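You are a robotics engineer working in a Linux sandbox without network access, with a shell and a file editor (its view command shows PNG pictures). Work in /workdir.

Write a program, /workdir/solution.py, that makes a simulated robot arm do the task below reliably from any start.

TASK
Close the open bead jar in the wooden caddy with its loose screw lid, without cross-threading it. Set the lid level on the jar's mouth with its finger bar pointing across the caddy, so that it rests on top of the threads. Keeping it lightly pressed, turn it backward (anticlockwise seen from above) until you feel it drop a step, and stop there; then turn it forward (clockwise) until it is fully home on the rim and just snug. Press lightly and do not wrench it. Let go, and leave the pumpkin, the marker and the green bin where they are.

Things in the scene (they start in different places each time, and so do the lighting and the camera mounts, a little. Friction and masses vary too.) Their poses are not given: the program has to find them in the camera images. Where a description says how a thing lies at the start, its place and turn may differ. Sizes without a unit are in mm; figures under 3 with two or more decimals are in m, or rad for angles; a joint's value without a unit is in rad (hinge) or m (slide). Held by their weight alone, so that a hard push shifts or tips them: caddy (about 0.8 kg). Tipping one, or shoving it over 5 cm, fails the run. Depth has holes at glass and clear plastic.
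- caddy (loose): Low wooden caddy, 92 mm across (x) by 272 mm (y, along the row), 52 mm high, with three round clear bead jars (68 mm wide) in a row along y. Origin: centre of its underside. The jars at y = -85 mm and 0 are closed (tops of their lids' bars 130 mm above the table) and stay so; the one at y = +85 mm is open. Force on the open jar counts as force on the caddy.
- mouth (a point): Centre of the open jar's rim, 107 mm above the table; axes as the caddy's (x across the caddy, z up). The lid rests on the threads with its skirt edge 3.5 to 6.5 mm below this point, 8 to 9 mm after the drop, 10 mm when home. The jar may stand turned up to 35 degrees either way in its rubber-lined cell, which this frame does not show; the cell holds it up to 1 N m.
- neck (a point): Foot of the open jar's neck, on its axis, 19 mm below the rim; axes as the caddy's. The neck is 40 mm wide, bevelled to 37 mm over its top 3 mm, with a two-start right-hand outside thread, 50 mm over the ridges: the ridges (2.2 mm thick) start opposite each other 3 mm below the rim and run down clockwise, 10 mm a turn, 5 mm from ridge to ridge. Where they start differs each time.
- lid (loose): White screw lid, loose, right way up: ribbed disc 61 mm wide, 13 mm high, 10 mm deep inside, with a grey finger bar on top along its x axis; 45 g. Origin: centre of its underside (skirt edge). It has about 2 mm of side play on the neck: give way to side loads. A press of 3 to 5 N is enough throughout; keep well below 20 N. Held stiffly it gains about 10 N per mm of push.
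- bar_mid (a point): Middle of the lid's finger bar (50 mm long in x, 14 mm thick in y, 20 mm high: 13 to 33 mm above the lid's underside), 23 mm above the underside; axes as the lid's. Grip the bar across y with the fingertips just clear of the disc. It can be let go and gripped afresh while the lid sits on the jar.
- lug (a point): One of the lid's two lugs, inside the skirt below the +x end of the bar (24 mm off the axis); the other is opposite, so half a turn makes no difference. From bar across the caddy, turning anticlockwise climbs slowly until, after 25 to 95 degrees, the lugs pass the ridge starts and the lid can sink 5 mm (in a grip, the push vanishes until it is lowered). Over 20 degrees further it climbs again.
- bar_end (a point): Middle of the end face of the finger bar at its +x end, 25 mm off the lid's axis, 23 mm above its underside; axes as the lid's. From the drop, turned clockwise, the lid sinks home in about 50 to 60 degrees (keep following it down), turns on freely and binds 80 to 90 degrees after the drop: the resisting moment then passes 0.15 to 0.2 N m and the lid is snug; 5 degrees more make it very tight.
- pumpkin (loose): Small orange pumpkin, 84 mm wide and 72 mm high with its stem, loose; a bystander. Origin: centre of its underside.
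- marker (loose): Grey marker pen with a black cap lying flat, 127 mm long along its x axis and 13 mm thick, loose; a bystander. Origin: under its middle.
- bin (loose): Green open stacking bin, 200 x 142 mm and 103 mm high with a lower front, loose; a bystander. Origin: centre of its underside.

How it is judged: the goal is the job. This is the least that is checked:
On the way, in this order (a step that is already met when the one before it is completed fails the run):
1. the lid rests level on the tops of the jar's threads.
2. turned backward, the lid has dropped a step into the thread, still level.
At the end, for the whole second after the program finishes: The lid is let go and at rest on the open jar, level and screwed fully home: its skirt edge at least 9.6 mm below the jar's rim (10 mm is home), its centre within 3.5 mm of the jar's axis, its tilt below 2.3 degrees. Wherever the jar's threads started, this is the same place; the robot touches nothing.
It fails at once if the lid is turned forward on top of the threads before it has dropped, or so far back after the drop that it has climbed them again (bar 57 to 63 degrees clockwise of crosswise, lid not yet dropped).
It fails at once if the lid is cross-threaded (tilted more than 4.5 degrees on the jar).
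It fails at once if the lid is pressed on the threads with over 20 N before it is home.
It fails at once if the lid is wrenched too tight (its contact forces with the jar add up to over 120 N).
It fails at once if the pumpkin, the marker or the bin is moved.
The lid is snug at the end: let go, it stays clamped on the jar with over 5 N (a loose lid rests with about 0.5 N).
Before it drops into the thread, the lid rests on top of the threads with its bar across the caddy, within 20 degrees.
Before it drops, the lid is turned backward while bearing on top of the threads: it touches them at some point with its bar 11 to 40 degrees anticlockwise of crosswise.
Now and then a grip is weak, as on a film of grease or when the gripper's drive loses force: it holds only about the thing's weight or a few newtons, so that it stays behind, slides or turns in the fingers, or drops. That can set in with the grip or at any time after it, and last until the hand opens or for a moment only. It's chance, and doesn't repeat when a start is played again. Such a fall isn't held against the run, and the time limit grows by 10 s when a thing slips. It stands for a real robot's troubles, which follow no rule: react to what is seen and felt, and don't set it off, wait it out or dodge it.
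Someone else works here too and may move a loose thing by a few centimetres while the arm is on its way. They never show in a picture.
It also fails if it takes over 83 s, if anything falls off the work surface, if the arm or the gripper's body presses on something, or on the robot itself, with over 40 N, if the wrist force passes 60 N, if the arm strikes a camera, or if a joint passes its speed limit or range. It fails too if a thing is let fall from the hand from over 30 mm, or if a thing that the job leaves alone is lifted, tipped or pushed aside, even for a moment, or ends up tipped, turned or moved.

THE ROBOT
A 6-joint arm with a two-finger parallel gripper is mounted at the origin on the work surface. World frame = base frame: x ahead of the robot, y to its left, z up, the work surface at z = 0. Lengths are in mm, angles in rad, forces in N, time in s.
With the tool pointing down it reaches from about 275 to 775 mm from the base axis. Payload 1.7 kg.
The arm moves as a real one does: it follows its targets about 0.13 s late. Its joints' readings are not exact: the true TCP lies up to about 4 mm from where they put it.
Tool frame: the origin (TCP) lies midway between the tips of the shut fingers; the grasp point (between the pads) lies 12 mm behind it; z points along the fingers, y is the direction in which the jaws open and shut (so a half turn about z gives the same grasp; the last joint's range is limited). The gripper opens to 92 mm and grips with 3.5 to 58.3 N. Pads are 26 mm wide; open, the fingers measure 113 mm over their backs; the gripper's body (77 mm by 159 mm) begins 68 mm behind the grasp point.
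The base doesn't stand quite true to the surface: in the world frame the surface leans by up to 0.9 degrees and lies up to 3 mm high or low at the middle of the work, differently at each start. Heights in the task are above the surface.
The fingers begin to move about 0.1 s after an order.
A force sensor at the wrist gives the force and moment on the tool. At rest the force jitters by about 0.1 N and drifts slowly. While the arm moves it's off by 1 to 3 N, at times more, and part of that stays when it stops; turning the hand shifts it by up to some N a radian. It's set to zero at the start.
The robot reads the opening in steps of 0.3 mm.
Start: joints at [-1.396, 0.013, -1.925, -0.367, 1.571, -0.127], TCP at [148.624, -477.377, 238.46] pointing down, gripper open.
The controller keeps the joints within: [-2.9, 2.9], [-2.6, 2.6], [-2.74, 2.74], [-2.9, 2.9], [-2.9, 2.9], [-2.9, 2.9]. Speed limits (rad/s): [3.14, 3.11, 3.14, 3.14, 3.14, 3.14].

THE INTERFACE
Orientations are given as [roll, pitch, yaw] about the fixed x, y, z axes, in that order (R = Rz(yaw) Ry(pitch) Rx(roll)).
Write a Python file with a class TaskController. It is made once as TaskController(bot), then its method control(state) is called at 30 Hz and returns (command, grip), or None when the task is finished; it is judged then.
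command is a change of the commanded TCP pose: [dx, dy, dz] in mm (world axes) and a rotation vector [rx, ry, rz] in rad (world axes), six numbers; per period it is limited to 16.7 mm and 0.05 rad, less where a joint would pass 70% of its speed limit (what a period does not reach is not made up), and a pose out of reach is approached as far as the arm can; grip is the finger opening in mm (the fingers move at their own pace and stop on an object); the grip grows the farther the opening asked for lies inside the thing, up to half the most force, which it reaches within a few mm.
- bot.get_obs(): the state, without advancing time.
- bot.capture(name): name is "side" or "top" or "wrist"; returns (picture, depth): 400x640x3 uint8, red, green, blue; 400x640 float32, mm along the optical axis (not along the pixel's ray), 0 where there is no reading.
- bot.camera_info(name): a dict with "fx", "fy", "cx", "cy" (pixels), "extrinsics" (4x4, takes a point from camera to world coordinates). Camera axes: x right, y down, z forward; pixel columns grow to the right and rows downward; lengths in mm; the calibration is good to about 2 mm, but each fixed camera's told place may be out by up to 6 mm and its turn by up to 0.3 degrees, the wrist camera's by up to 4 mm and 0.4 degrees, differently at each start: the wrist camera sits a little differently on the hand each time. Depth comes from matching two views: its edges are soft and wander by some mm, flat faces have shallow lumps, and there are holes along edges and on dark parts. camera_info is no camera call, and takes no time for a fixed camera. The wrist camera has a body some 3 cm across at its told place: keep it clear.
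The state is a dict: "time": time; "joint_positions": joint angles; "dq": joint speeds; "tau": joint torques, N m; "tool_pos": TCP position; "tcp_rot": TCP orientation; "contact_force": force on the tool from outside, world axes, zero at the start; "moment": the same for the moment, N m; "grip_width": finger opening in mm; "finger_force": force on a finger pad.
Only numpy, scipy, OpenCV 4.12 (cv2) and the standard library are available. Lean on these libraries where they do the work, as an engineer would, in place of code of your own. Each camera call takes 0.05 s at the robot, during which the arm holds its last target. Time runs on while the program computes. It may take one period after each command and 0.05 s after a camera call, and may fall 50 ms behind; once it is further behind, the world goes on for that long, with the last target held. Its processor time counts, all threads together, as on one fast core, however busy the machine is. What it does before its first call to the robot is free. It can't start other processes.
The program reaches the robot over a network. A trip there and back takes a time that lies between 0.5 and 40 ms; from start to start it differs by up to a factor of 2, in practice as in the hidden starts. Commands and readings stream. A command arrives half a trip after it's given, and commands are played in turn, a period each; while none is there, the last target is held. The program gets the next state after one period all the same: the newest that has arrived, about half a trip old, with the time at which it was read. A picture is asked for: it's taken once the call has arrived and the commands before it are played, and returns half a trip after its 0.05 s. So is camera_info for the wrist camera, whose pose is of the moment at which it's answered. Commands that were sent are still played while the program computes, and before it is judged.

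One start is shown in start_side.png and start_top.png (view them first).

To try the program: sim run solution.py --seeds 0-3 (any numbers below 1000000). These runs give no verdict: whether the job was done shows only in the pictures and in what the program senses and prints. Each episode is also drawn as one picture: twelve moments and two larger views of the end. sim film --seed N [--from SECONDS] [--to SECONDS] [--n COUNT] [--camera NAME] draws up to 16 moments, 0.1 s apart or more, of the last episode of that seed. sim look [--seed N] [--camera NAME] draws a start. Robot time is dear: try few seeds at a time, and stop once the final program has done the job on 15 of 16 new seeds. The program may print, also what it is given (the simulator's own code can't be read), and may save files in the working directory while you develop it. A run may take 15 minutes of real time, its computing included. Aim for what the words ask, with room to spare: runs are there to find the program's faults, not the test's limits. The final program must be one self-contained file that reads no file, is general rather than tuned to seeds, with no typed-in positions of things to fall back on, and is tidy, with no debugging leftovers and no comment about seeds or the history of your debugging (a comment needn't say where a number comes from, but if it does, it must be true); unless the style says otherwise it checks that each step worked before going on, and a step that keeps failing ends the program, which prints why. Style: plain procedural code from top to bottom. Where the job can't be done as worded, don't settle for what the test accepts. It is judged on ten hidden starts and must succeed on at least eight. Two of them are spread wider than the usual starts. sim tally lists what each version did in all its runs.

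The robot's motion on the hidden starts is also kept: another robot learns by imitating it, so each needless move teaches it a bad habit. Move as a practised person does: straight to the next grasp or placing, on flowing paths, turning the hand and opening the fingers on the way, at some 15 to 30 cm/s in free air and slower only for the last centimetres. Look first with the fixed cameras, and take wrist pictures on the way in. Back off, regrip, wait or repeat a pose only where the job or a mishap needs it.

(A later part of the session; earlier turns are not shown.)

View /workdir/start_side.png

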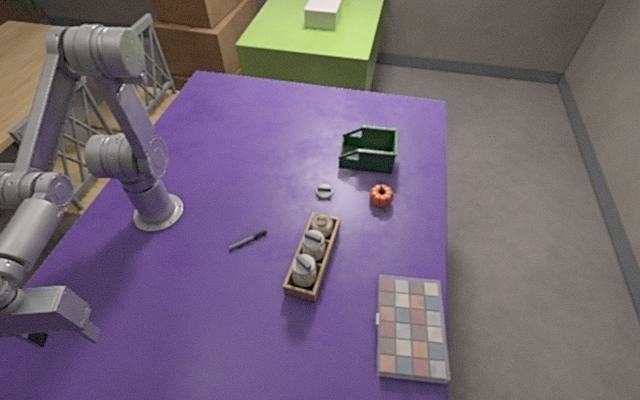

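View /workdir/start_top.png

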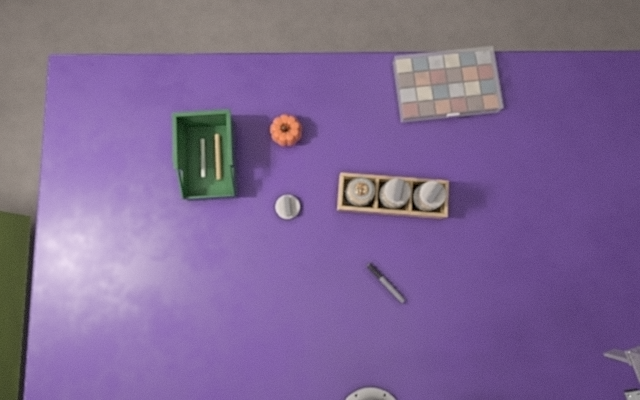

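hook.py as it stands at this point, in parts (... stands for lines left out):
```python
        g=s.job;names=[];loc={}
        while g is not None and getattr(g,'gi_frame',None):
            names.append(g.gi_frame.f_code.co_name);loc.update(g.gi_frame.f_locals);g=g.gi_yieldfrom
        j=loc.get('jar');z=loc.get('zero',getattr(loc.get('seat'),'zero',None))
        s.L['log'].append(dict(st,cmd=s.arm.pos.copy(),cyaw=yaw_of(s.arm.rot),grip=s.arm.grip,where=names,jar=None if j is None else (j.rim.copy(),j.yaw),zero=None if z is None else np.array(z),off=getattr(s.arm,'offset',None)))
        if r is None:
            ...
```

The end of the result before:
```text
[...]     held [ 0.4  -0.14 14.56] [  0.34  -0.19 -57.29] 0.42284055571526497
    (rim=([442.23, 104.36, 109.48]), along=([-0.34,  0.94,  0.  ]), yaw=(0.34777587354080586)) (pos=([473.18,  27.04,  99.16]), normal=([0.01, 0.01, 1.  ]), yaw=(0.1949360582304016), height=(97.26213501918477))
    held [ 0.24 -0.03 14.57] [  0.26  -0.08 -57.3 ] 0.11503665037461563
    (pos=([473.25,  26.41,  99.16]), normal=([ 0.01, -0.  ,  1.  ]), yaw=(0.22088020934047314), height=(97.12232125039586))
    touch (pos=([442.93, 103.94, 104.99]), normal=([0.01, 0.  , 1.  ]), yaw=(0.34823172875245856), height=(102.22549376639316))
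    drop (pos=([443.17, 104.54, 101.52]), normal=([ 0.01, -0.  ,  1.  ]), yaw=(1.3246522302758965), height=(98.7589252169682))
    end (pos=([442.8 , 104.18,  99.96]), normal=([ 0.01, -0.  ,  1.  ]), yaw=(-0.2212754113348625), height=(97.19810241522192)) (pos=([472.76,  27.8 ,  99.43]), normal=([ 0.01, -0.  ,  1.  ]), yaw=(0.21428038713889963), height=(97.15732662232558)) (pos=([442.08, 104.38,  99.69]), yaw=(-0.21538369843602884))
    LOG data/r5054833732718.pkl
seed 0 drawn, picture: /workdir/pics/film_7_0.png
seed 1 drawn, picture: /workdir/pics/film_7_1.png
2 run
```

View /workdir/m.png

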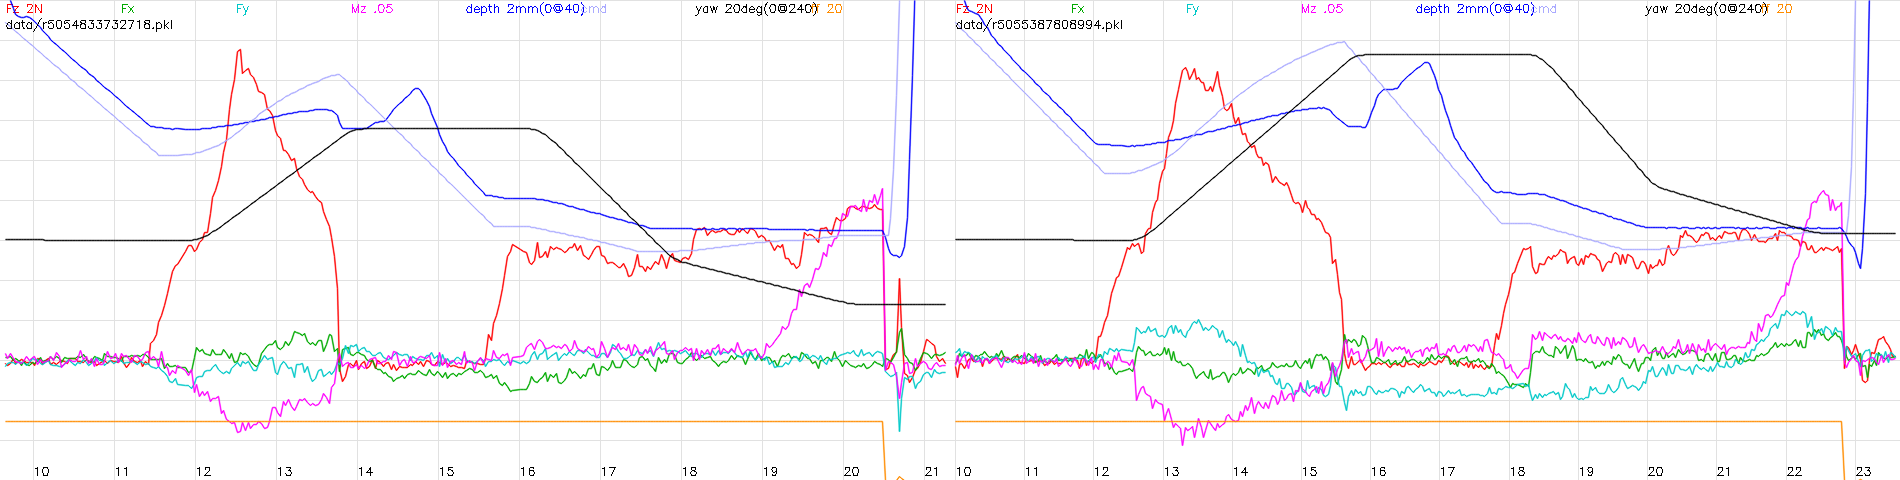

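```bash
cd /workdir; cat > rp.py <<'E'
from u import *
import solution as S
from types import SimpleNamespace as NS
def views(f):
    L=pickle.load(open(f,'rb'))
    class B:
        k=0
        def capture(s,n):s.k=1;return s.p['im'],s.p['D']
        def camera_info(s,n):return L['info'][n]
        def get_obs(s):
            if s.k: s.k=0;return s.p['after']
            return s.p['before']
    b=B();arm=NS(bot=b,mount=L['mount'],wrist_info=L['info']['wrist'],up=L['up'])
    out=[]
    for p in L['pics']:
        b.p=p;v=S.look(arm,p['n']);v.p=p;v.R=(v.tool_rot.as_matrix()@L['mount'])[:,:3] if p['n']=='wrist' else L['info'][p['n']]['extrinsics'][:3,:3];v.c=L['info'][p['n']];out.append(v)
    return L,out
E
cat > t3.py <<'E'
from rp import *
R=[]
for f in sorted(glob.glob('data/r*')):
    L,V=views(f);v=V[5];j=S.spot_jar(v);n=S.neighbour_of(v,j)
    im=cv2.resize(v.p['im'][...,::-1],None,fx=7,fy=7,interpolation=cv2.INTER_CUBIC)
    a=np.linspace(0,6.28,60)
    for c,r,dz,col in((j.rim,25,-5,(0,0,255)),(j.rim,17,0,(0,255,0)),(n.pos,30.5,13,(255,0,0))):
        q=(c+np.c_[r*np.cos(a),r*np.sin(a),a*0+dz]-v.eye)@v.R
        for u,w in (q[:,:2]/q[:,2:]*v.focal+[v.c['cx'],v.c['cy']]+.5)*7:cv2.circle(im,(int(u),int(w)),2,col,-1)
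    R.append(im[170*7:300*7,360*7:600*7])
cv2.imwrite('m.png',np.vstack(R))
E
python3 t3.py
```

View /workdir/m.png

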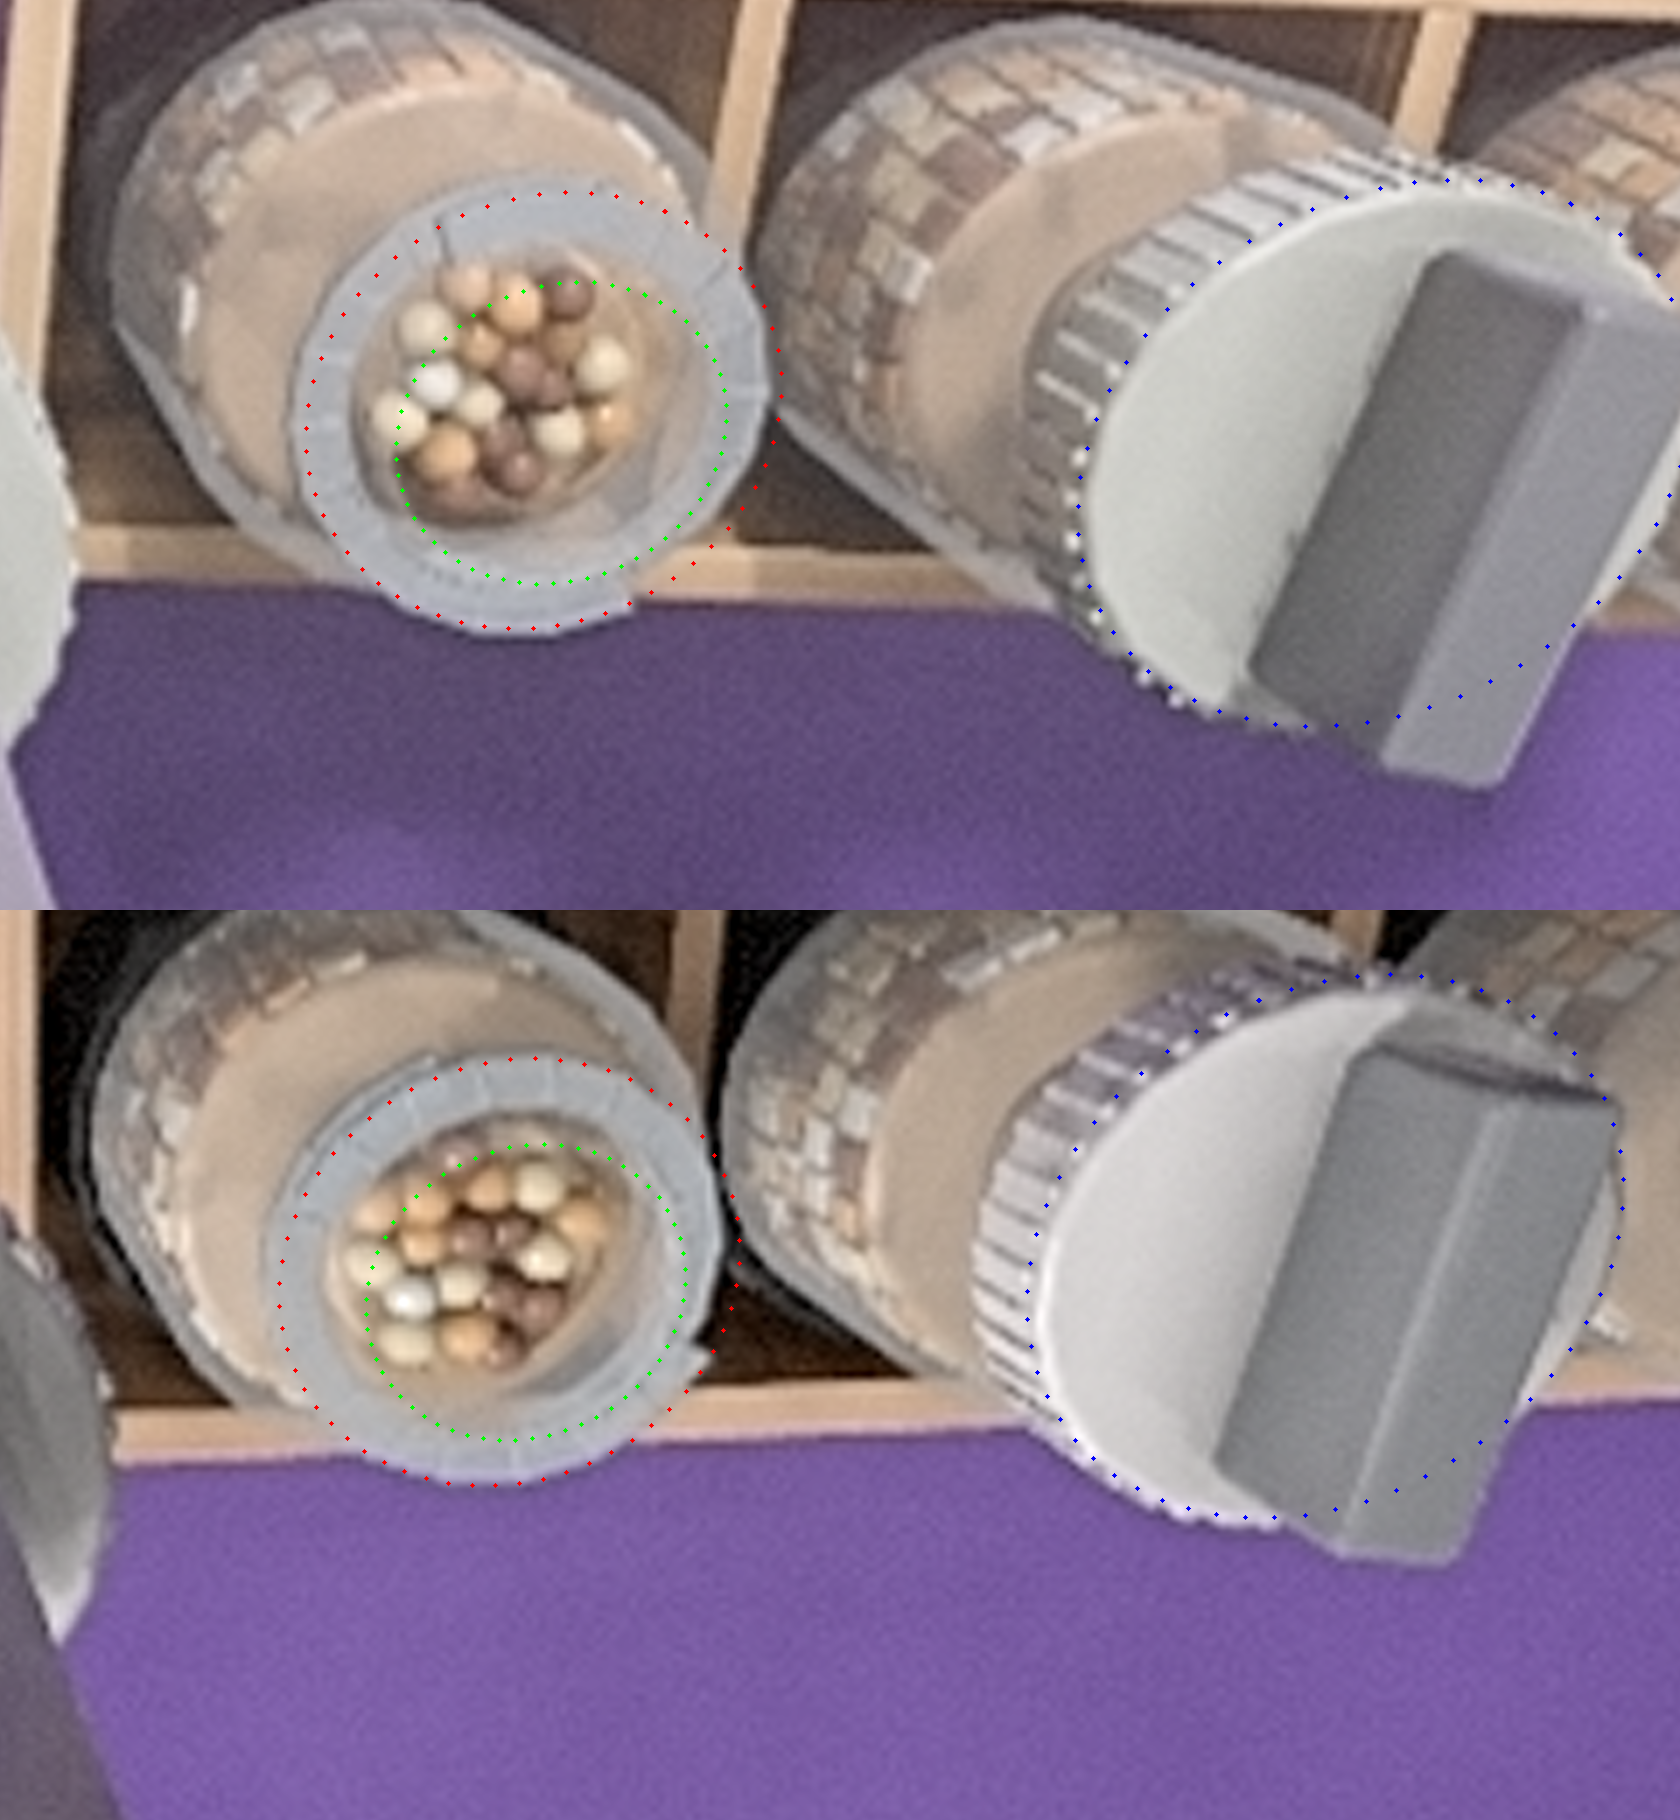

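```bash
cd /workdir; python3 - <<'E'
s=open('solution.py').read()
s=s.replace("from types import","from collections import deque\nfrom types import")
s=s.replace('''RIM_HEIGHT, NECK_LENGTH, HOME_DEPTH, JAR_SPACING = 107.0, 19.0, 10.0, 85.0
THREAD_RISE = 10.0 / (2 * np.pi)
''','''RIM_HEIGHT, JAR_SPACING, TALLEST = 107.0, 85.0, 136.0
THREAD_RISE = 10.0 / (2 * np.pi)
# Depth of the lid's skirt below the rim: at least on the threads, at least once dropped, home.
SEATED_DEPTH, DROPPED_DEPTH, HOME_DEPTH = 2.5, 7.2, 10.0
''')
s=s.replace('''TIP_CLEARANCE = 2.0
''','''FIRM_FORCE = 8.0
GRIP_HEIGHT = DISC_HEIGHT + 2.0
''')
s=s.replace('''FAST, TURN_RATE = 290.0, 1.3
CARRY_HEIGHT = 140.0
PRESS, SNUG_MOMENT = 4.5, 0.17
''','''FAST, TURN_RATE = 290.0, 1.2
CARRY_HEIGHT, BASE_CLEARANCE = 140.0, 350.0
PRESS, SNUG_MOMENT = 4.5, 0.18
FRICTION_LEAD = 2.0  # How far the target must lead the arm to reverse its joint friction.
TRIES = 5
''')
s=s.replace("view.height < 136","view.height < TALLEST")
a=s.index("        border = (cv2.dilate");b=s.index("    for mouth in mouths")
s=s[:a]+'''        if np.median(heights) > RIM_HEIGHT - 2:
            centre, radius = cv2.minEnclosingCircle(points[heights > RIM_HEIGHT - 2, :2].copy())
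            if abs(radius - LID_RADIUS) < 7:
                closed.append(np.array(centre))
            continue
        border = (cv2.dilate(patch.astype(np.uint8), np.ones((7, 7), np.uint8)) > 0) & ~patch
        covered = (view.valid[border] & (view.height[border] > RIM_HEIGHT)).sum() > 2
        if not covered and view.valid[border].mean() < 0.4 and np.ptp(points, axis=0).max() < 50:
            # The rim bounds the island on one side and the neck's foot on the other,
            # so its middle is on the jar's axis a little way down the neck.
            way_up = (RIM_HEIGHT - 7.5 - heights) / (view.eye[2] - points[:, 2])
            mouths.append((points + way_up[:, None] * (view.eye - points))[:, :2].mean(axis=0))
'''+s[b:]
s=s.replace('''def tallest_near(view, place):
''','''def tallest_near(view, place):
    """Height of the tallest thing that a lid lifted from this place could brush."""
''')
s=s[:s.index("# ---------------------------------------------------------------- moving")]+'''# ---------------------------------------------------------------- moving

def command(arm, pos, rot):
    """Spend one period heading for this pose."""
    shift, turn = pos - arm.pos, (rot * arm.rot.inv()).as_rotvec()
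    shift = shift * min(1.0, 16.0 / max(np.linalg.norm(shift), 1e-9))
    turn = turn * min(1.0, 0.049 / max(np.linalg.norm(turn), 1e-9))
    arm.pos, arm.rot = arm.pos + shift, Rotation.from_rotvec(turn) * arm.rot
    arm.velocity = shift / PERIOD
    yield np.r_[shift, turn], arm.grip


def pause(arm, seconds):
    for _ in range(round(seconds / PERIOD)):
        yield from command(arm, arm.pos, arm.rot)


def bow_round_base(start, end):
    """Outward bow that keeps a straight path within the arm's inner reach."""
    line = np.linspace(start[:2], end[:2], 21)
    radii = np.linalg.norm(line, axis=1)
    shortfall = max(0.0, min(BASE_CLEARANCE, radii[0], radii[-1]) - radii.min())
    return np.r_[shortfall * line[radii.argmin()] / radii.min(), 0.0]


def sweep(arm, pos, rot, end_velocity=(0.0, 0.0, 0.0), speed=FAST, go_on=None):
    """Follow a cubic from the present pose and velocity; brake and return False once
    go_on(arm) no longer holds."""
    start, start_rot, start_velocity = arm.pos, arm.rot, arm.velocity
    gap, end_velocity, bow = pos - start, np.asarray(end_velocity), bow_round_base(start, pos)
    turn = (rot * start_rot.inv()).as_rotvec()
    distance = np.linalg.norm(gap)
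    carried = max(0.0, (start_velocity + end_velocity) @ gap / max(distance, 1e-9))
    seconds = max(1.5 * distance / (speed + carried / 4), 1.5 * np.linalg.norm(turn) / TURN_RATE,
                  np.sqrt(distance / 300), 0.2)
    steps = int(np.ceil(seconds / PERIOD))
    for u in np.arange(1, steps + 1) / steps:
        ease = u * u * (3 - 2 * u)
        drift = steps * PERIOD * u * (1 - u) * ((1 - u) * start_velocity - u * end_velocity)
        yield from command(arm, start + ease * (gap + 4 * (1 - ease) * bow) + drift,
                           Rotation.from_rotvec(ease * turn) * start_rot)
        if go_on and not go_on(arm):
            yield from brake(arm)
            return False
    return True


def brake(arm):
    """Come to rest, without sinking any further."""
    run_out = 0.07 * np.maximum(arm.velocity, [-np.inf, -np.inf, 0.0])
    arm.velocity = run_out / 0.07
    yield from sweep(arm, arm.pos + run_out, arm.rot)


def rise_to(arm, height):
    if arm.pos[2] < height:
        yield from sweep(arm, np.r_[arm.pos[:2], height], arm.rot)


def tare(arm):
    arm.zero = np.mean(arm.loads, axis=0)


def load(arm):
    """Force and moment on the tool since the last tare, smoothed over two readings."""
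    return np.mean(list(arm.loads)[-2:], axis=0) - arm.zero


def push(arm):
    return load(arm)[2]


def unhindered(arm):
    return push(arm) < 7.0


# ---------------------------------------------------------------- gripping

def holding(arm):
    return arm.grip == SHUT and BAR_THICKNESS - 3 < arm.state["grip_width"] < BAR_THICKNESS + 10


def firm(arm):
    """The bar lies flat between the pads and is well squeezed."""
    return (abs(arm.state["grip_width"] - BAR_THICKNESS) < 1.2
            and arm.state["finger_force"] > FIRM_FORCE)


def open_fingers(arm):
    """Let go, taking the press off as the fingers part."""
    arm.grip = OPEN
    yield from sweep(arm, arm.pos + FRICTION_LEAD * arm.up, arm.rot)
    for _ in range(30):
        if arm.state["grip_width"] > BAR_THICKNESS + 8:
            return
        yield from pause(arm, PERIOD)


def shut_fingers(arm):
    """Close on the bar of a lid the hand is centred on; return whether the grip is firm."""
    arm.grip = SHUT
    arm.offset, arm.skew = np.array([0.0, 0.0, GRIP_HEIGHT]), 0.0
    for _ in range(24):
        yield from pause(arm, PERIOD)
        if arm.state["grip_width"] < BAR_THICKNESS + 1.2:
            break
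    yield from pause(arm, 0.1)
    return firm(arm)


def grasp_pose(arm, lid, yaw_near):
    yaw = yaw_near + wrap_half_turn(lid.yaw - yaw_near)
    return lid.pos + GRIP_HEIGHT * arm.up, level(arm, yaw)


def hand_for(arm, lid_pos, yaw):
    """Tool pose that holds the lid level with its underside's centre at lid_pos."""
    rot = level(arm, yaw) * Rotation.from_rotvec([0.0, -arm.skew, 0.0])
    return lid_pos - rot.apply(arm.offset), rot


def note_hold(arm, view, lid):
    """Record how the lid sits in the fingers; return whether it has slipped there."""
    offset = view.tool_rot.inv().apply(lid.pos - view.tool_pos)
    normal = view.tool_rot.inv().apply(lid.normal)
    skew = np.arctan2(-normal[0], -normal[2])
    slid = abs(offset[2] - arm.offset[2]) > 1.1
    arm.offset, arm.skew = offset, skew if abs(skew) > 1.5 * DEG else 0.0
    return slid or abs(skew) > 2.5 * DEG or np.abs(offset - [0, 0, GRIP_HEIGHT]).max() > 3.5


def held_lid(view):
    for drop in (2.0, 11.0):
        guess = view.tool_pos + view.tool_rot.apply([0.0, 0.0, GRIP_HEIGHT + drop])
        lid = measure_lid(view, guess, reach=14)
        if lid:
            return lid
    return None


# ---------------------------------------------------------------- fetching the lid

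def survey(arm):
    """Find the lid and the open jar with the fixed cameras."""
    for _ in range(TRIES):
        top, side = look(arm, "top"), look(arm, "side")
        lid, jar = spot_lid(top) or spot_lid(side), spot_jar(top) or spot_jar(side)
        if lid and jar:
            arm.scene, arm.up = top, (normal_of(top.table) + normal_of(side.table)) / 2
            return lid, jar
    raise Failure("the fixed cameras do not show the " + ("open jar" if lid else "lid"))


def find_lost_lid(arm, jar):
    """Look for the lid from here, then from higher up, then with the arm drawn aside."""
    yield from open_fingers(arm)
    yield from pause(arm, 0.4)
    higher = np.r_[arm.pos[:2], max(arm.pos[2], 250.0)]
    for vantage in (None, higher, (higher + arm.home) / 2):
        if vantage is not None:
            yield from sweep(arm, vantage, arm.rot)
        view = look(arm, "wrist")
        lid = (spot_lid(view) or measure_lid(view, jar.rim, reach=20)
               or spot_lid(look(arm, "top")) or spot_lid(look(arm, "side")))
        if lid:
            return lid
    raise Failure("the lid is nowhere to be seen")


def handiest_yaw(arm, lid, jar):
    """Of the ways round to grip the bar, the one in the wrist's range that needs least turning."""
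    options = lid.yaw + np.pi * np.array([-1, 0, 1])
    options = options[np.abs(options - heading(lid.pos)) < 140 * DEG]
    return min(options, key=lambda yaw: abs(yaw - yaw_of(arm.rot)) + 1.5 * abs(yaw - jar.yaw))


def pick_lid(arm, lid, jar):
    """Come down on the lid, correcting by wrist pictures, grip its bar and lift it clear."""
    arm.grip = OPEN
    stages = [(42, 80), (30, 0), (30, 0)]  # Height over the grasp, and speed passing it.
    if distance_xy(arm.pos, lid.pos) > 40:
        yield from rise_to(arm, CARRY_HEIGHT + GRIP_HEIGHT)
        stages.insert(0, (125, 130))
    elif arm.pos[2] < lid.pos[2] + 80:
        stages.pop(0)
    yaw = handiest_yaw(arm, lid, jar)
    for hover, sink_rate in stages:
        pos, rot = grasp_pose(arm, lid, yaw)
        yield from sweep(arm, pos + hover * arm.up, rot, -sink_rate * arm.up)
        view = look(arm, "wrist")
        expected, lid = lid, measure_lid(view, (spot_lid(view) or lid).pos)
        if lid is None:
            raise Mishap("no upright lid under the hand")
        if hover < 50 and distance_xy(lid.pos, expected.pos) < 6:
            break
    pos, rot = grasp_pose(arm, lid, yaw)
    tare(arm)
    if not (yield from sweep(arm, pos, rot, speed=80, go_on=unhindered)):
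        yield from rise_to(arm, pos[2] + 30)
        raise Mishap("the hand met something on the way down to the lid")
    if not (yield from shut_fingers(arm)):
        raise Mishap("no firm grip on the bar")
    arm.pick_pose = pos, rot
    clear = max(55.0, lid.height + 15, tallest_near(arm.scene, lid.pos))
    rise_rate = np.clip(2 * (CARRY_HEIGHT - clear), 30, 170)
    if not (yield from sweep(arm, pos + (clear - lid.height) * arm.up, rot, rise_rate * arm.up,
                             go_on=firm)):
        yield from put_back(arm)
        raise Mishap("the grip gave way as the lid was lifted")


def put_back(arm):
    """Set a badly held lid down where it was picked up, and let go."""
    pos, rot = arm.pick_pose
    if holding(arm) and distance_xy(arm.pos, pos) > 10:
        yield from rise_to(arm, CARRY_HEIGHT + GRIP_HEIGHT)
        yield from sweep(arm, np.r_[pos[:2], arm.pos[2]], rot, go_on=holding)
    if holding(arm) and arm.pos[2] > pos[2] + 20:
        yield from sweep(arm, pos + 20 * arm.up, rot, go_on=holding)
    tare(arm)
    while holding(arm) and push(arm) < 3 and arm.pos[2] > pos[2]:
        yield from command(arm, arm.pos - 18 * PERIOD * arm.up, arm.rot)
    yield from open_fingers(arm)


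def carry(arm, lid_pos, yaw, end_velocity, speed=FAST):
    """Take the lid to a place, check how it is held there, and return the wrist view."""
    if not (yield from sweep(arm, *hand_for(arm, lid_pos, yaw), end_velocity, speed, holding)):
        raise Mishap("the lid fell from the hand")
    view = look(arm, "wrist")
    lid = held_lid(view)
    if lid is None:
        yield from put_back(arm)
        raise Mishap("the lid hangs askew in the hand")
    note_hold(arm, view, lid)
    return view


def bring_over_jar(arm, jar):
    """Sight the mouth on the way in, then centre the lid just over it. Updates jar."""
    for along, across in ((80, -10), (115, -30), (70, -70)):
        beside = along * jar.along + level(arm, jar.yaw).apply([across, 0.0, 0.0])
        spot = jar.rim + beside + (CARRY_HEIGHT - RIM_HEIGHT) * arm.up
        view = yield from carry(arm, spot, jar.yaw, -60 * beside / np.linalg.norm(beside))
        seen = spot_jar(view)
        before = seen and neighbour_of(view, seen)
        if before:
            break
    else:
        raise Failure("the wrist camera does not show the open jar")
    jar.rim, jar.along, jar.yaw = seen.rim, seen.along, seen.yaw
    view = yield from carry(arm, jar.rim + 10 * arm.up, jar.yaw, -25 * arm.up, speed=160)
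    # The lid now hides the mouth, but the next jar shows whether the caddy has stayed put.
    now = neighbour_of(view, jar)
    if (now is None or distance_xy(now.pos, before.pos) > 2.8
            or abs(wrap_half_turn(now.yaw - before.yaw)) > 5 * DEG):
        raise Mishap("the caddy has moved")


# ---------------------------------------------------------------- screwing it on

def guide(arm, seat, turn_rate, sink_rate):
    """One period of turning the lid about its axis and lowering it, yielding to side loads."""
    side = load(arm)[:2]
    size = max(np.linalg.norm(side), 1e-9)
    seat.pos[:2] += side / size * np.clip(1.2 * (size - 2.0), 0.0, 5.0) * PERIOD
    seat.pos -= sink_rate * PERIOD * arm.up
    seat.yaw += turn_rate * PERIOD
    yield from command(arm, *hand_for(arm, seat.pos, seat.yaw))


def lid_level_z(arm):
    """Height of the lid's underside by the arm's own readings."""
    return (arm.state["tool_pos"] + rotation_of(arm.state).apply(arm.offset))[2]


def press_down(arm, seat, free_travel):
    """Lower the lid until it bears on the jar, briskly over the first free_travel mm."""
    start = lid_level_z(arm)
    while holding(arm) and start - lid_level_z(arm) < 24:
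        if push(arm) > 1.5:
            yield from pause(arm, 0.13)
            if push(arm) > 2.2:
                return
        yield from guide(arm, seat, 0.0, 7.0 if start - lid_level_z(arm) < free_travel else 3.5)


def regrip(arm, seat):
    """Let go of the lid where it sits on the jar, and grip it afresh as it now stands."""
    print("Gripping the lid afresh: the grip was weak or had slipped")
    for _ in range(TRIES):
        yield from open_fingers(arm)
        lid = measure_lid(look(arm, "wrist"), seat.pos)
        if lid is None:
            raise Failure("the lid is not on the jar after letting go of it")
        seat.pos, seat.yaw = lid.pos, seat.yaw + wrap_half_turn(lid.yaw - seat.yaw)
        yield from sweep(arm, *grasp_pose(arm, lid, seat.yaw), speed=40)
        yield from pause(arm, 0.2)
        tare(arm)
        if (yield from shut_fingers(arm)):
            yield from press_down(arm, seat, 0.0)
            return
    raise Failure("the grip on the bar stays weak")


def depth_on_jar(arm, jar, seat):
    """See how far the lid's skirt is below the rim, and mend the grip if it has slipped."""
    view = look(arm, "wrist")
    lid = measure_lid(view, np.r_[seat.pos[:2], jar.rim[2] - 5])
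    if lid is None:
        raise Mishap("the lid is not on the jar")
    depth = RIM_HEIGHT - lid.height
    if depth < SEATED_DEPTH or lid.normal @ arm.up < np.cos(3.5 * DEG):
        raise Mishap("the lid does not sit level on the threads")
    if note_hold(arm, view, lid) or not firm(arm):
        seat.pos = lid.pos
        yield from regrip(arm, seat)
    else:
        seat.pos = arm.pos + arm.rot.apply(arm.offset)
    return depth


def set_on_threads(arm, jar):
    """Lower the lid onto the threads, bar crosswise; return its seat (commanded place and yaw)."""
    seat = SimpleNamespace(pos=jar.rim + 0.5 * arm.up, yaw=jar.yaw)
    yield from sweep(arm, *hand_for(arm, seat.pos, seat.yaw), -7 * arm.up, 35, holding)
    tare(arm)
    yield from press_down(arm, seat, lid_level_z(arm) - jar.rim[2] + 1.0)
    if not holding(arm):
        yield from pause(arm, 0.3)
    yield from depth_on_jar(arm, jar, seat)
    return seat


def turn_back(arm, jar, seat):
    """Turn anticlockwise under a light press until the lid drops into the thread."""
    limit = jar.yaw + 106 * DEG
    for _ in range(TRIES):
        rate, lead, recent = 0.0, FRICTION_LEAD, deque([push(arm)], maxlen=10)
        while seat.yaw < limit and firm(arm) and push(arm) > max(0.9, np.median(recent) - 3.0):
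            if abs(arm.state["joint_positions"][5]) > 2.8:
                raise Failure("the wrist has run out of travel")
            rate = min(rate + 4 * DEG, 30 * DEG)
            unload = min(lead, 5 * THREAD_RISE * rate * PERIOD)
            lead -= unload
            recent.append(push(arm))
            yield from guide(arm, seat, rate,
                             0.5 * (PRESS - push(arm)) - THREAD_RISE * rate - unload / PERIOD)
        seat.pos[2] = min(seat.pos[2], lid_level_z(arm) - FRICTION_LEAD / 2)
        yield from press_down(arm, seat, 2.0)
        if (yield from depth_on_jar(arm, jar, seat)) > DROPPED_DEPTH:
            return
        if seat.yaw >= limit:
            break
    raise Mishap("the lid did not drop into the thread")


def tighten(arm, seat):
    """Turn clockwise, following the lid down, until the resisting moment says it is snug."""
    drop_yaw, rate, regrips = seat.yaw, 0.0, 0
    while load(arm)[5] < SNUG_MOMENT:
        turned = drop_yaw - seat.yaw
        if turned > 120 * DEG or regrips > TRIES:
            raise Failure("the lid does not bind")
        if not firm(arm):
            yield from regrip(arm, seat)
            rate, regrips = 0.0, regrips + 1
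            continue
        easing = np.interp(load(arm)[5], [0.05, SNUG_MOMENT], [1.0, 0.35])
        rate = min(rate + 4 * DEG, easing * np.interp(turned / DEG, [55, 72], [45, 18]) * DEG)
        follow = THREAD_RISE * rate if turned < 50 * DEG else 0.0
        yield from guide(arm, seat, -rate, 0.35 * (PRESS - push(arm)) + follow)
    yield from pause(arm, 0.1)


def lift_off(arm, jar):
    """After a mishap, take a lid that is still in the hand up clear of the jars."""
    yield from brake(arm)
    if holding(arm) and not firm(arm) and lid_level_z(arm) < jar.rim[2]:
        yield from open_fingers(arm)
    if holding(arm):
        yield from rise_to(arm, jar.rim[2] + 15 + arm.offset[2])


def close_jar(arm):
    lid, jar = survey(arm)
    calibrate_wrist(arm)
    for _ in range(TRIES):
        try:
            if not holding(arm):
                lid = lid or (yield from find_lost_lid(arm, jar))
                yield from pick_lid(arm, lid, jar)
            yield from bring_over_jar(arm, jar)
            seat = yield from set_on_threads(arm, jar)
            yield from turn_back(arm, jar, seat)
            break
        except Mishap as mishap:
            print("Mishap:", mishap)
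            lid = None
            yield from lift_off(arm, jar)
    else:
        raise Failure("the lid could not be started in the thread in %d tries" % TRIES)
    yield from tighten(arm, seat)
    yield from open_fingers(arm)
    yield from sweep(arm, arm.pos + 50 * arm.up, arm.rot)
    yield from pause(arm, 0.15)
    lid = measure_lid(look(arm, "wrist"), seat.pos)
    if lid is None or RIM_HEIGHT - lid.height < HOME_DEPTH - 0.7:
        raise Failure("the lid bound before it was home")
    print("Closed: the lid is snug, its skirt %.1f mm below the rim" % (RIM_HEIGHT - lid.height))


class TaskController:
    def __init__(self, bot):
        state = bot.get_obs()
        home = np.array(state["tool_pos"], float)
        self.arm = SimpleNamespace(
            bot=bot, state=state, home=home, pos=home, rot=rotation_of(state),
            velocity=np.zeros(3), grip=OPEN, loads=deque(maxlen=6), zero=np.zeros(6))
        self.job = close_jar(self.arm)

    def control(self, state):
        self.arm.state = state
        self.arm.loads.append(np.r_[state["contact_force"], state["moment"]])
        try:
            return next(self.job, None)
        except Failure as reason:
            print("Stopped:", reason)
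            return None
'''
open('solution.py','w').write(s)
h=open('hook.py').read()
h=h.replace("z=loc.get('zero',getattr(loc.get('seat'),'zero',None))","z=s.arm.zero if ('seat' in loc) else None")
h+='''
_nh=note_hold
def note_hold(arm,view,lid):
    r=_nh(arm,view,lid);n=view.tool_rot.inv().apply(lid.normal)
    print('  t=%.1f hold'%arm.state['time'],arm.offset,'tilt',n[:2]/DEG,'depth %.2f'%(107-lid.height),'ff %.0f'%arm.state['finger_force'],'SLIP' if r else '');return r
'''
open('hook.py','w').write(h)
E
bash run.sh 2-5; python3 p.py 4
```

View /workdir/m.png

```text
seed 2: stopped at 53.88 s: the program stopped with an error, or used up its computing time (53.88 s)
  peaks (forces smoothed over 0.04 s; joint_speed as a share of its limit): {'wrist_N': 14.09, 'joint_speed': 0.44}; upsets: ['lid was moved 19 mm at 3.8 s']
  printed:
    Traceback (most recent call last):
      File "/workdir/dev.py", line 712, in control
        f=f'data/r{_tm.time_ns()%10**13}.pkl';_pk.dump(s.L,open(f,'wb'));print('LOG',f)
                                              ~~~~~~~~^^^^^^^^^^^^^^^^^^
    OSError: [Errno 27] File too large
      t=7.7 hold [-0.28  0.   14.81] tilt [-0.13 -0.23] depth -34.48 ff 15 
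      t=8.5 hold [-0.08  0.33 14.84] tilt [-0.18 -0.19] depth -14.25 ff 15 
      t=12.1 hold [ 0.11 -0.01 13.21] tilt [-0.35 -0.2 ] depth 5.74 ff 15 SLIP
    Gripping the lid afresh: the grip was weak or had slipped
      t=14.5 hold [-0.62  0.13 15.07] tilt [-0.07 -0.18] depth 5.32 ff 29 
      t=15.6 hold [-0.76  0.39 15.11] tilt [-0.12 -0.18] depth 4.95 ff 29 
      t=16.3 hold [-0.57  0.63 15.08] tilt [-0.15 -0.23] depth 4.59 ff 29 
      t=17.0 hold [-0.54  0.52 15.13] tilt [-0.41 -0.27] depth 4.57 ff 29 
      t=17.8 hold [-0.54  0.61 15.04] tilt [-0.09 -0.3 ] depth 4.13 ff 29 
    Mishap: the lid did not drop into the thread
      t=19.7 hold [-0.64  0.2  15.14] tilt [-0.33 -0.27] depth -31.90 ff 29 
      t=20.5 hold [-0.65  0.06 15.15] tilt [-0.35 -0.23] depth -17.54 ff 29 
      t=22.7 hold [-0.77  0.16 15.07] tilt [-0.1  -0.26] depth 5.53 ff 29 
      t=23.6 hold [-0.28  0.1  15.13] tilt [-0.35 -0.21] depth 5.13 ff 29 
      t=24.7 hold [-0.72  0.48 15.06] tilt [ 0.21 -0.14] depth 4.63 ff 29 
      t=25.4 hold [-0.63  0.47 15.12] tilt [-0.29 -0.21] depth 4.29 ff 29 
      t=26.1 hold [-0.6   0.58 15.1 ] tilt [-0.15 -0.12] depth 4.36 ff 29 
      t=26.8 hold [-0.67  0.51 15.1 ] tilt [-0.23 -0.25] depth 4.10 ff 29 
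    Mishap: the lid did not drop into the thread
      t=28.8 hold [-0.76  0.18 15.15] tilt [-0.37 -0.24] depth -32.54 ff 29 
      t=29.6 hold [-0.54  0.15 15.09] tilt [-0.29 -0.27] depth -14.81 ff 29 
      t=31.7 hold [-0.72  0.33 15.09] tilt [-0.14 -0.23] depth 5.59 ff 29 
      t=32.7 hold [-0.5   0.18 15.08] tilt [-0.15 -0.19] depth 5.13 ff 29 
      t=33.8 hold [-0.76  0.49 15.11] tilt [-0.24 -0.23] depth 4.79 ff 29 
      t=34.5 hold [-0.72  0.49 15.16] tilt [-0.45 -0.21] depth 4.50 ff 29 
      t=35.1 hold [-0.82  0.36 15.08] tilt [-0.02 -0.1 ] depth 4.51 ff 29 
      t=35.9 hold [-0.47  0.38 15.12] tilt [-0.33 -0.21] depth 4.20 ff 29 
    Mishap: the lid did not drop into the thread
      t=37.7 hold [-0.49  0.16 15.11] tilt [-0.18 -0.35] depth -32.56 ff 29 
      t=38.5 hold [-0.65  0.31 15.08] tilt [-0.18 -0.3 ] depth -14.81 ff 29 
      t=40.7 hold [-0.67  0.58 15.05] tilt [ 0.14 -0.33] depth 5.60 ff 29 
      t=41.6 hold [-0.48  0.32 15.13] tilt [-0.33 -0.24] depth 5.24 ff 29 
      t=42.5 hold [-0.63  0.22 15.1 ] tilt [-0.01 -0.11] depth 4.96 ff 29 
      t=43.3 hold [-0.8   0.49 15.09] tilt [-0.15 -0.22] depth 4.61 ff 29 
      t=43.9 hold [-0.79  0.47 15.07] tilt [-0.06 -0.22] depth 4.64 ff 29 
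      t=44.6 hold [-0.87  0.33 15.13] tilt [-0.28 -0.21] depth 4.32 ff 29 
    Mishap: the lid did not drop into the thread
      t=46.3 hold [-0.59  0.12 15.14] tilt [-0.39 -0.21] depth -31.94 ff 29 
      t=47.0 hold [-0.44  0.14 15.12] tilt [-0.31 -0.27] depth -16.70 ff 29 
      t=49.2 hold [-0.62  0.28 15.07] tilt [-0.04 -0.22] depth 5.58 ff 29 
      t=50.2 hold [-0.59  0.06 15.05] tilt [-0.14 -0.28] depth 5.11 ff 29 
      t=51.3 hold [-0.97  0.54 15.1 ] tilt [-0.09 -0.14] depth 4.71 ff 29 
      t=52.0 hold [-0.75  0.44 15.09] tilt [-0.16 -0.22] depth 4.32 ff 29 
      t=52.6 hold [-0.61  0.6  15.1 ] tilt [-0.16 -0.14] depth 4.41 ff 29 
      t=53.3 hold [-0.58  0.54 15.14] tilt [-0.4  -0.12] depth 4.15 ff 29 
    Mishap: the lid did not drop into the thread
    Stopped: the lid could not be started in the thread in 5 tries
seed 3: ran (20.58 s)
  peaks (forces smoothed over 0.04 s; joint_speed as a share of its limit): {'wrist_N': 10.7, 'joint_speed': 0.27}; upsets: ['lid was moved 25 mm at 3.2 s']
  printed:
      t=8.0 hold [-0.06 -0.23 15.7 ] tilt [-0.2   0.26] depth -38.22 ff 29 
      t=8.8 hold [-0.04 -0.04 15.71] tilt [-0.2   0.23] depth -13.53 ff 29 
      t=10.4 hold [-0.44 -0.02 15.71] tilt [-0.21  0.11] depth 4.13 ff 29 
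      t=12.9 hold [-0.3   0.11 15.64] tilt [0.01 0.2 ] depth 8.07 ff 29 
    Stopped: the lid does not bind
    LOG data/r5395014979664.pkl
seed 4: ran (20.45 s)
  peaks (forces smoothed over 0.04 s; joint_speed as a share of its limit): {'wrist_N': 11.71, 'joint_speed': 0.26}
  printed:
      t=8.4 hold [ 0.62  0.04 14.84] tilt [-0.16  0.1 ] depth -30.37 ff 29 
      t=9.2 hold [ 0.58  0.01 14.81] tilt [-0.07  0.09] depth -15.19 ff 29 
      t=11.3 hold [ 0.49 -0.08 14.82] tilt [-0.09  0.09] depth 5.59 ff 29 
      t=15.1 hold [ 0.33 -0.02 14.78] tilt [0.02 0.04] depth 8.27 ff 29 
    Closed: the lid is snug, its skirt 10.0 mm below the rim
    LOG data/r5394914260472.pkl
seed 5: ran (20.99 s, 0.06 s of it while the program computed)
  peaks (forces smoothed over 0.04 s; joint_speed as a share of its limit): {'wrist_N': 10.59, 'joint_speed': 0.44}
  printed:
      t=10.6 hold [ 0.2  -0.07 15.39] tilt [0.25 0.16] depth -29.62 ff 29 
      t=11.4 hold [ 0.38 -0.27 15.36] tilt [0.49 0.25] depth -15.93 ff 29 
      t=13.1 hold [ 0.17 -0.19 15.38] tilt [0.3  0.15] depth 4.26 ff 29 
      t=15.6 hold [ 0.13  0.21 15.33] tilt [0.41 0.16] depth 8.12 ff 29 
    Closed: the lid is snug, its skirt 9.9 mm below the rim
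    LOG data/r5394703344071.pkl
seed 2 drawn, picture: /workdir/pics/film_11_2.png
seed 3 drawn, picture: /workdir/pics/film_11_3.png
seed 4 drawn, picture: /workdir/pics/film_11_4.png
seed 5 drawn, picture: /workdir/pics/film_11_5.png
4 run
Traceback (most recent call last):
  File "/workdir/p.py", line 23, in <module>
    I=[plot(f) for f in fs]
       ~~~~^^^
  File "/workdir/p.py", line 7, in plot
    L=pickle.load(open(f,'rb'));G=[s for s in L['log'] if s['jar'] is not None and s['zero'] is not None and s['off'] is not None]
_pickle.UnpicklingError: pickle data was truncated
```

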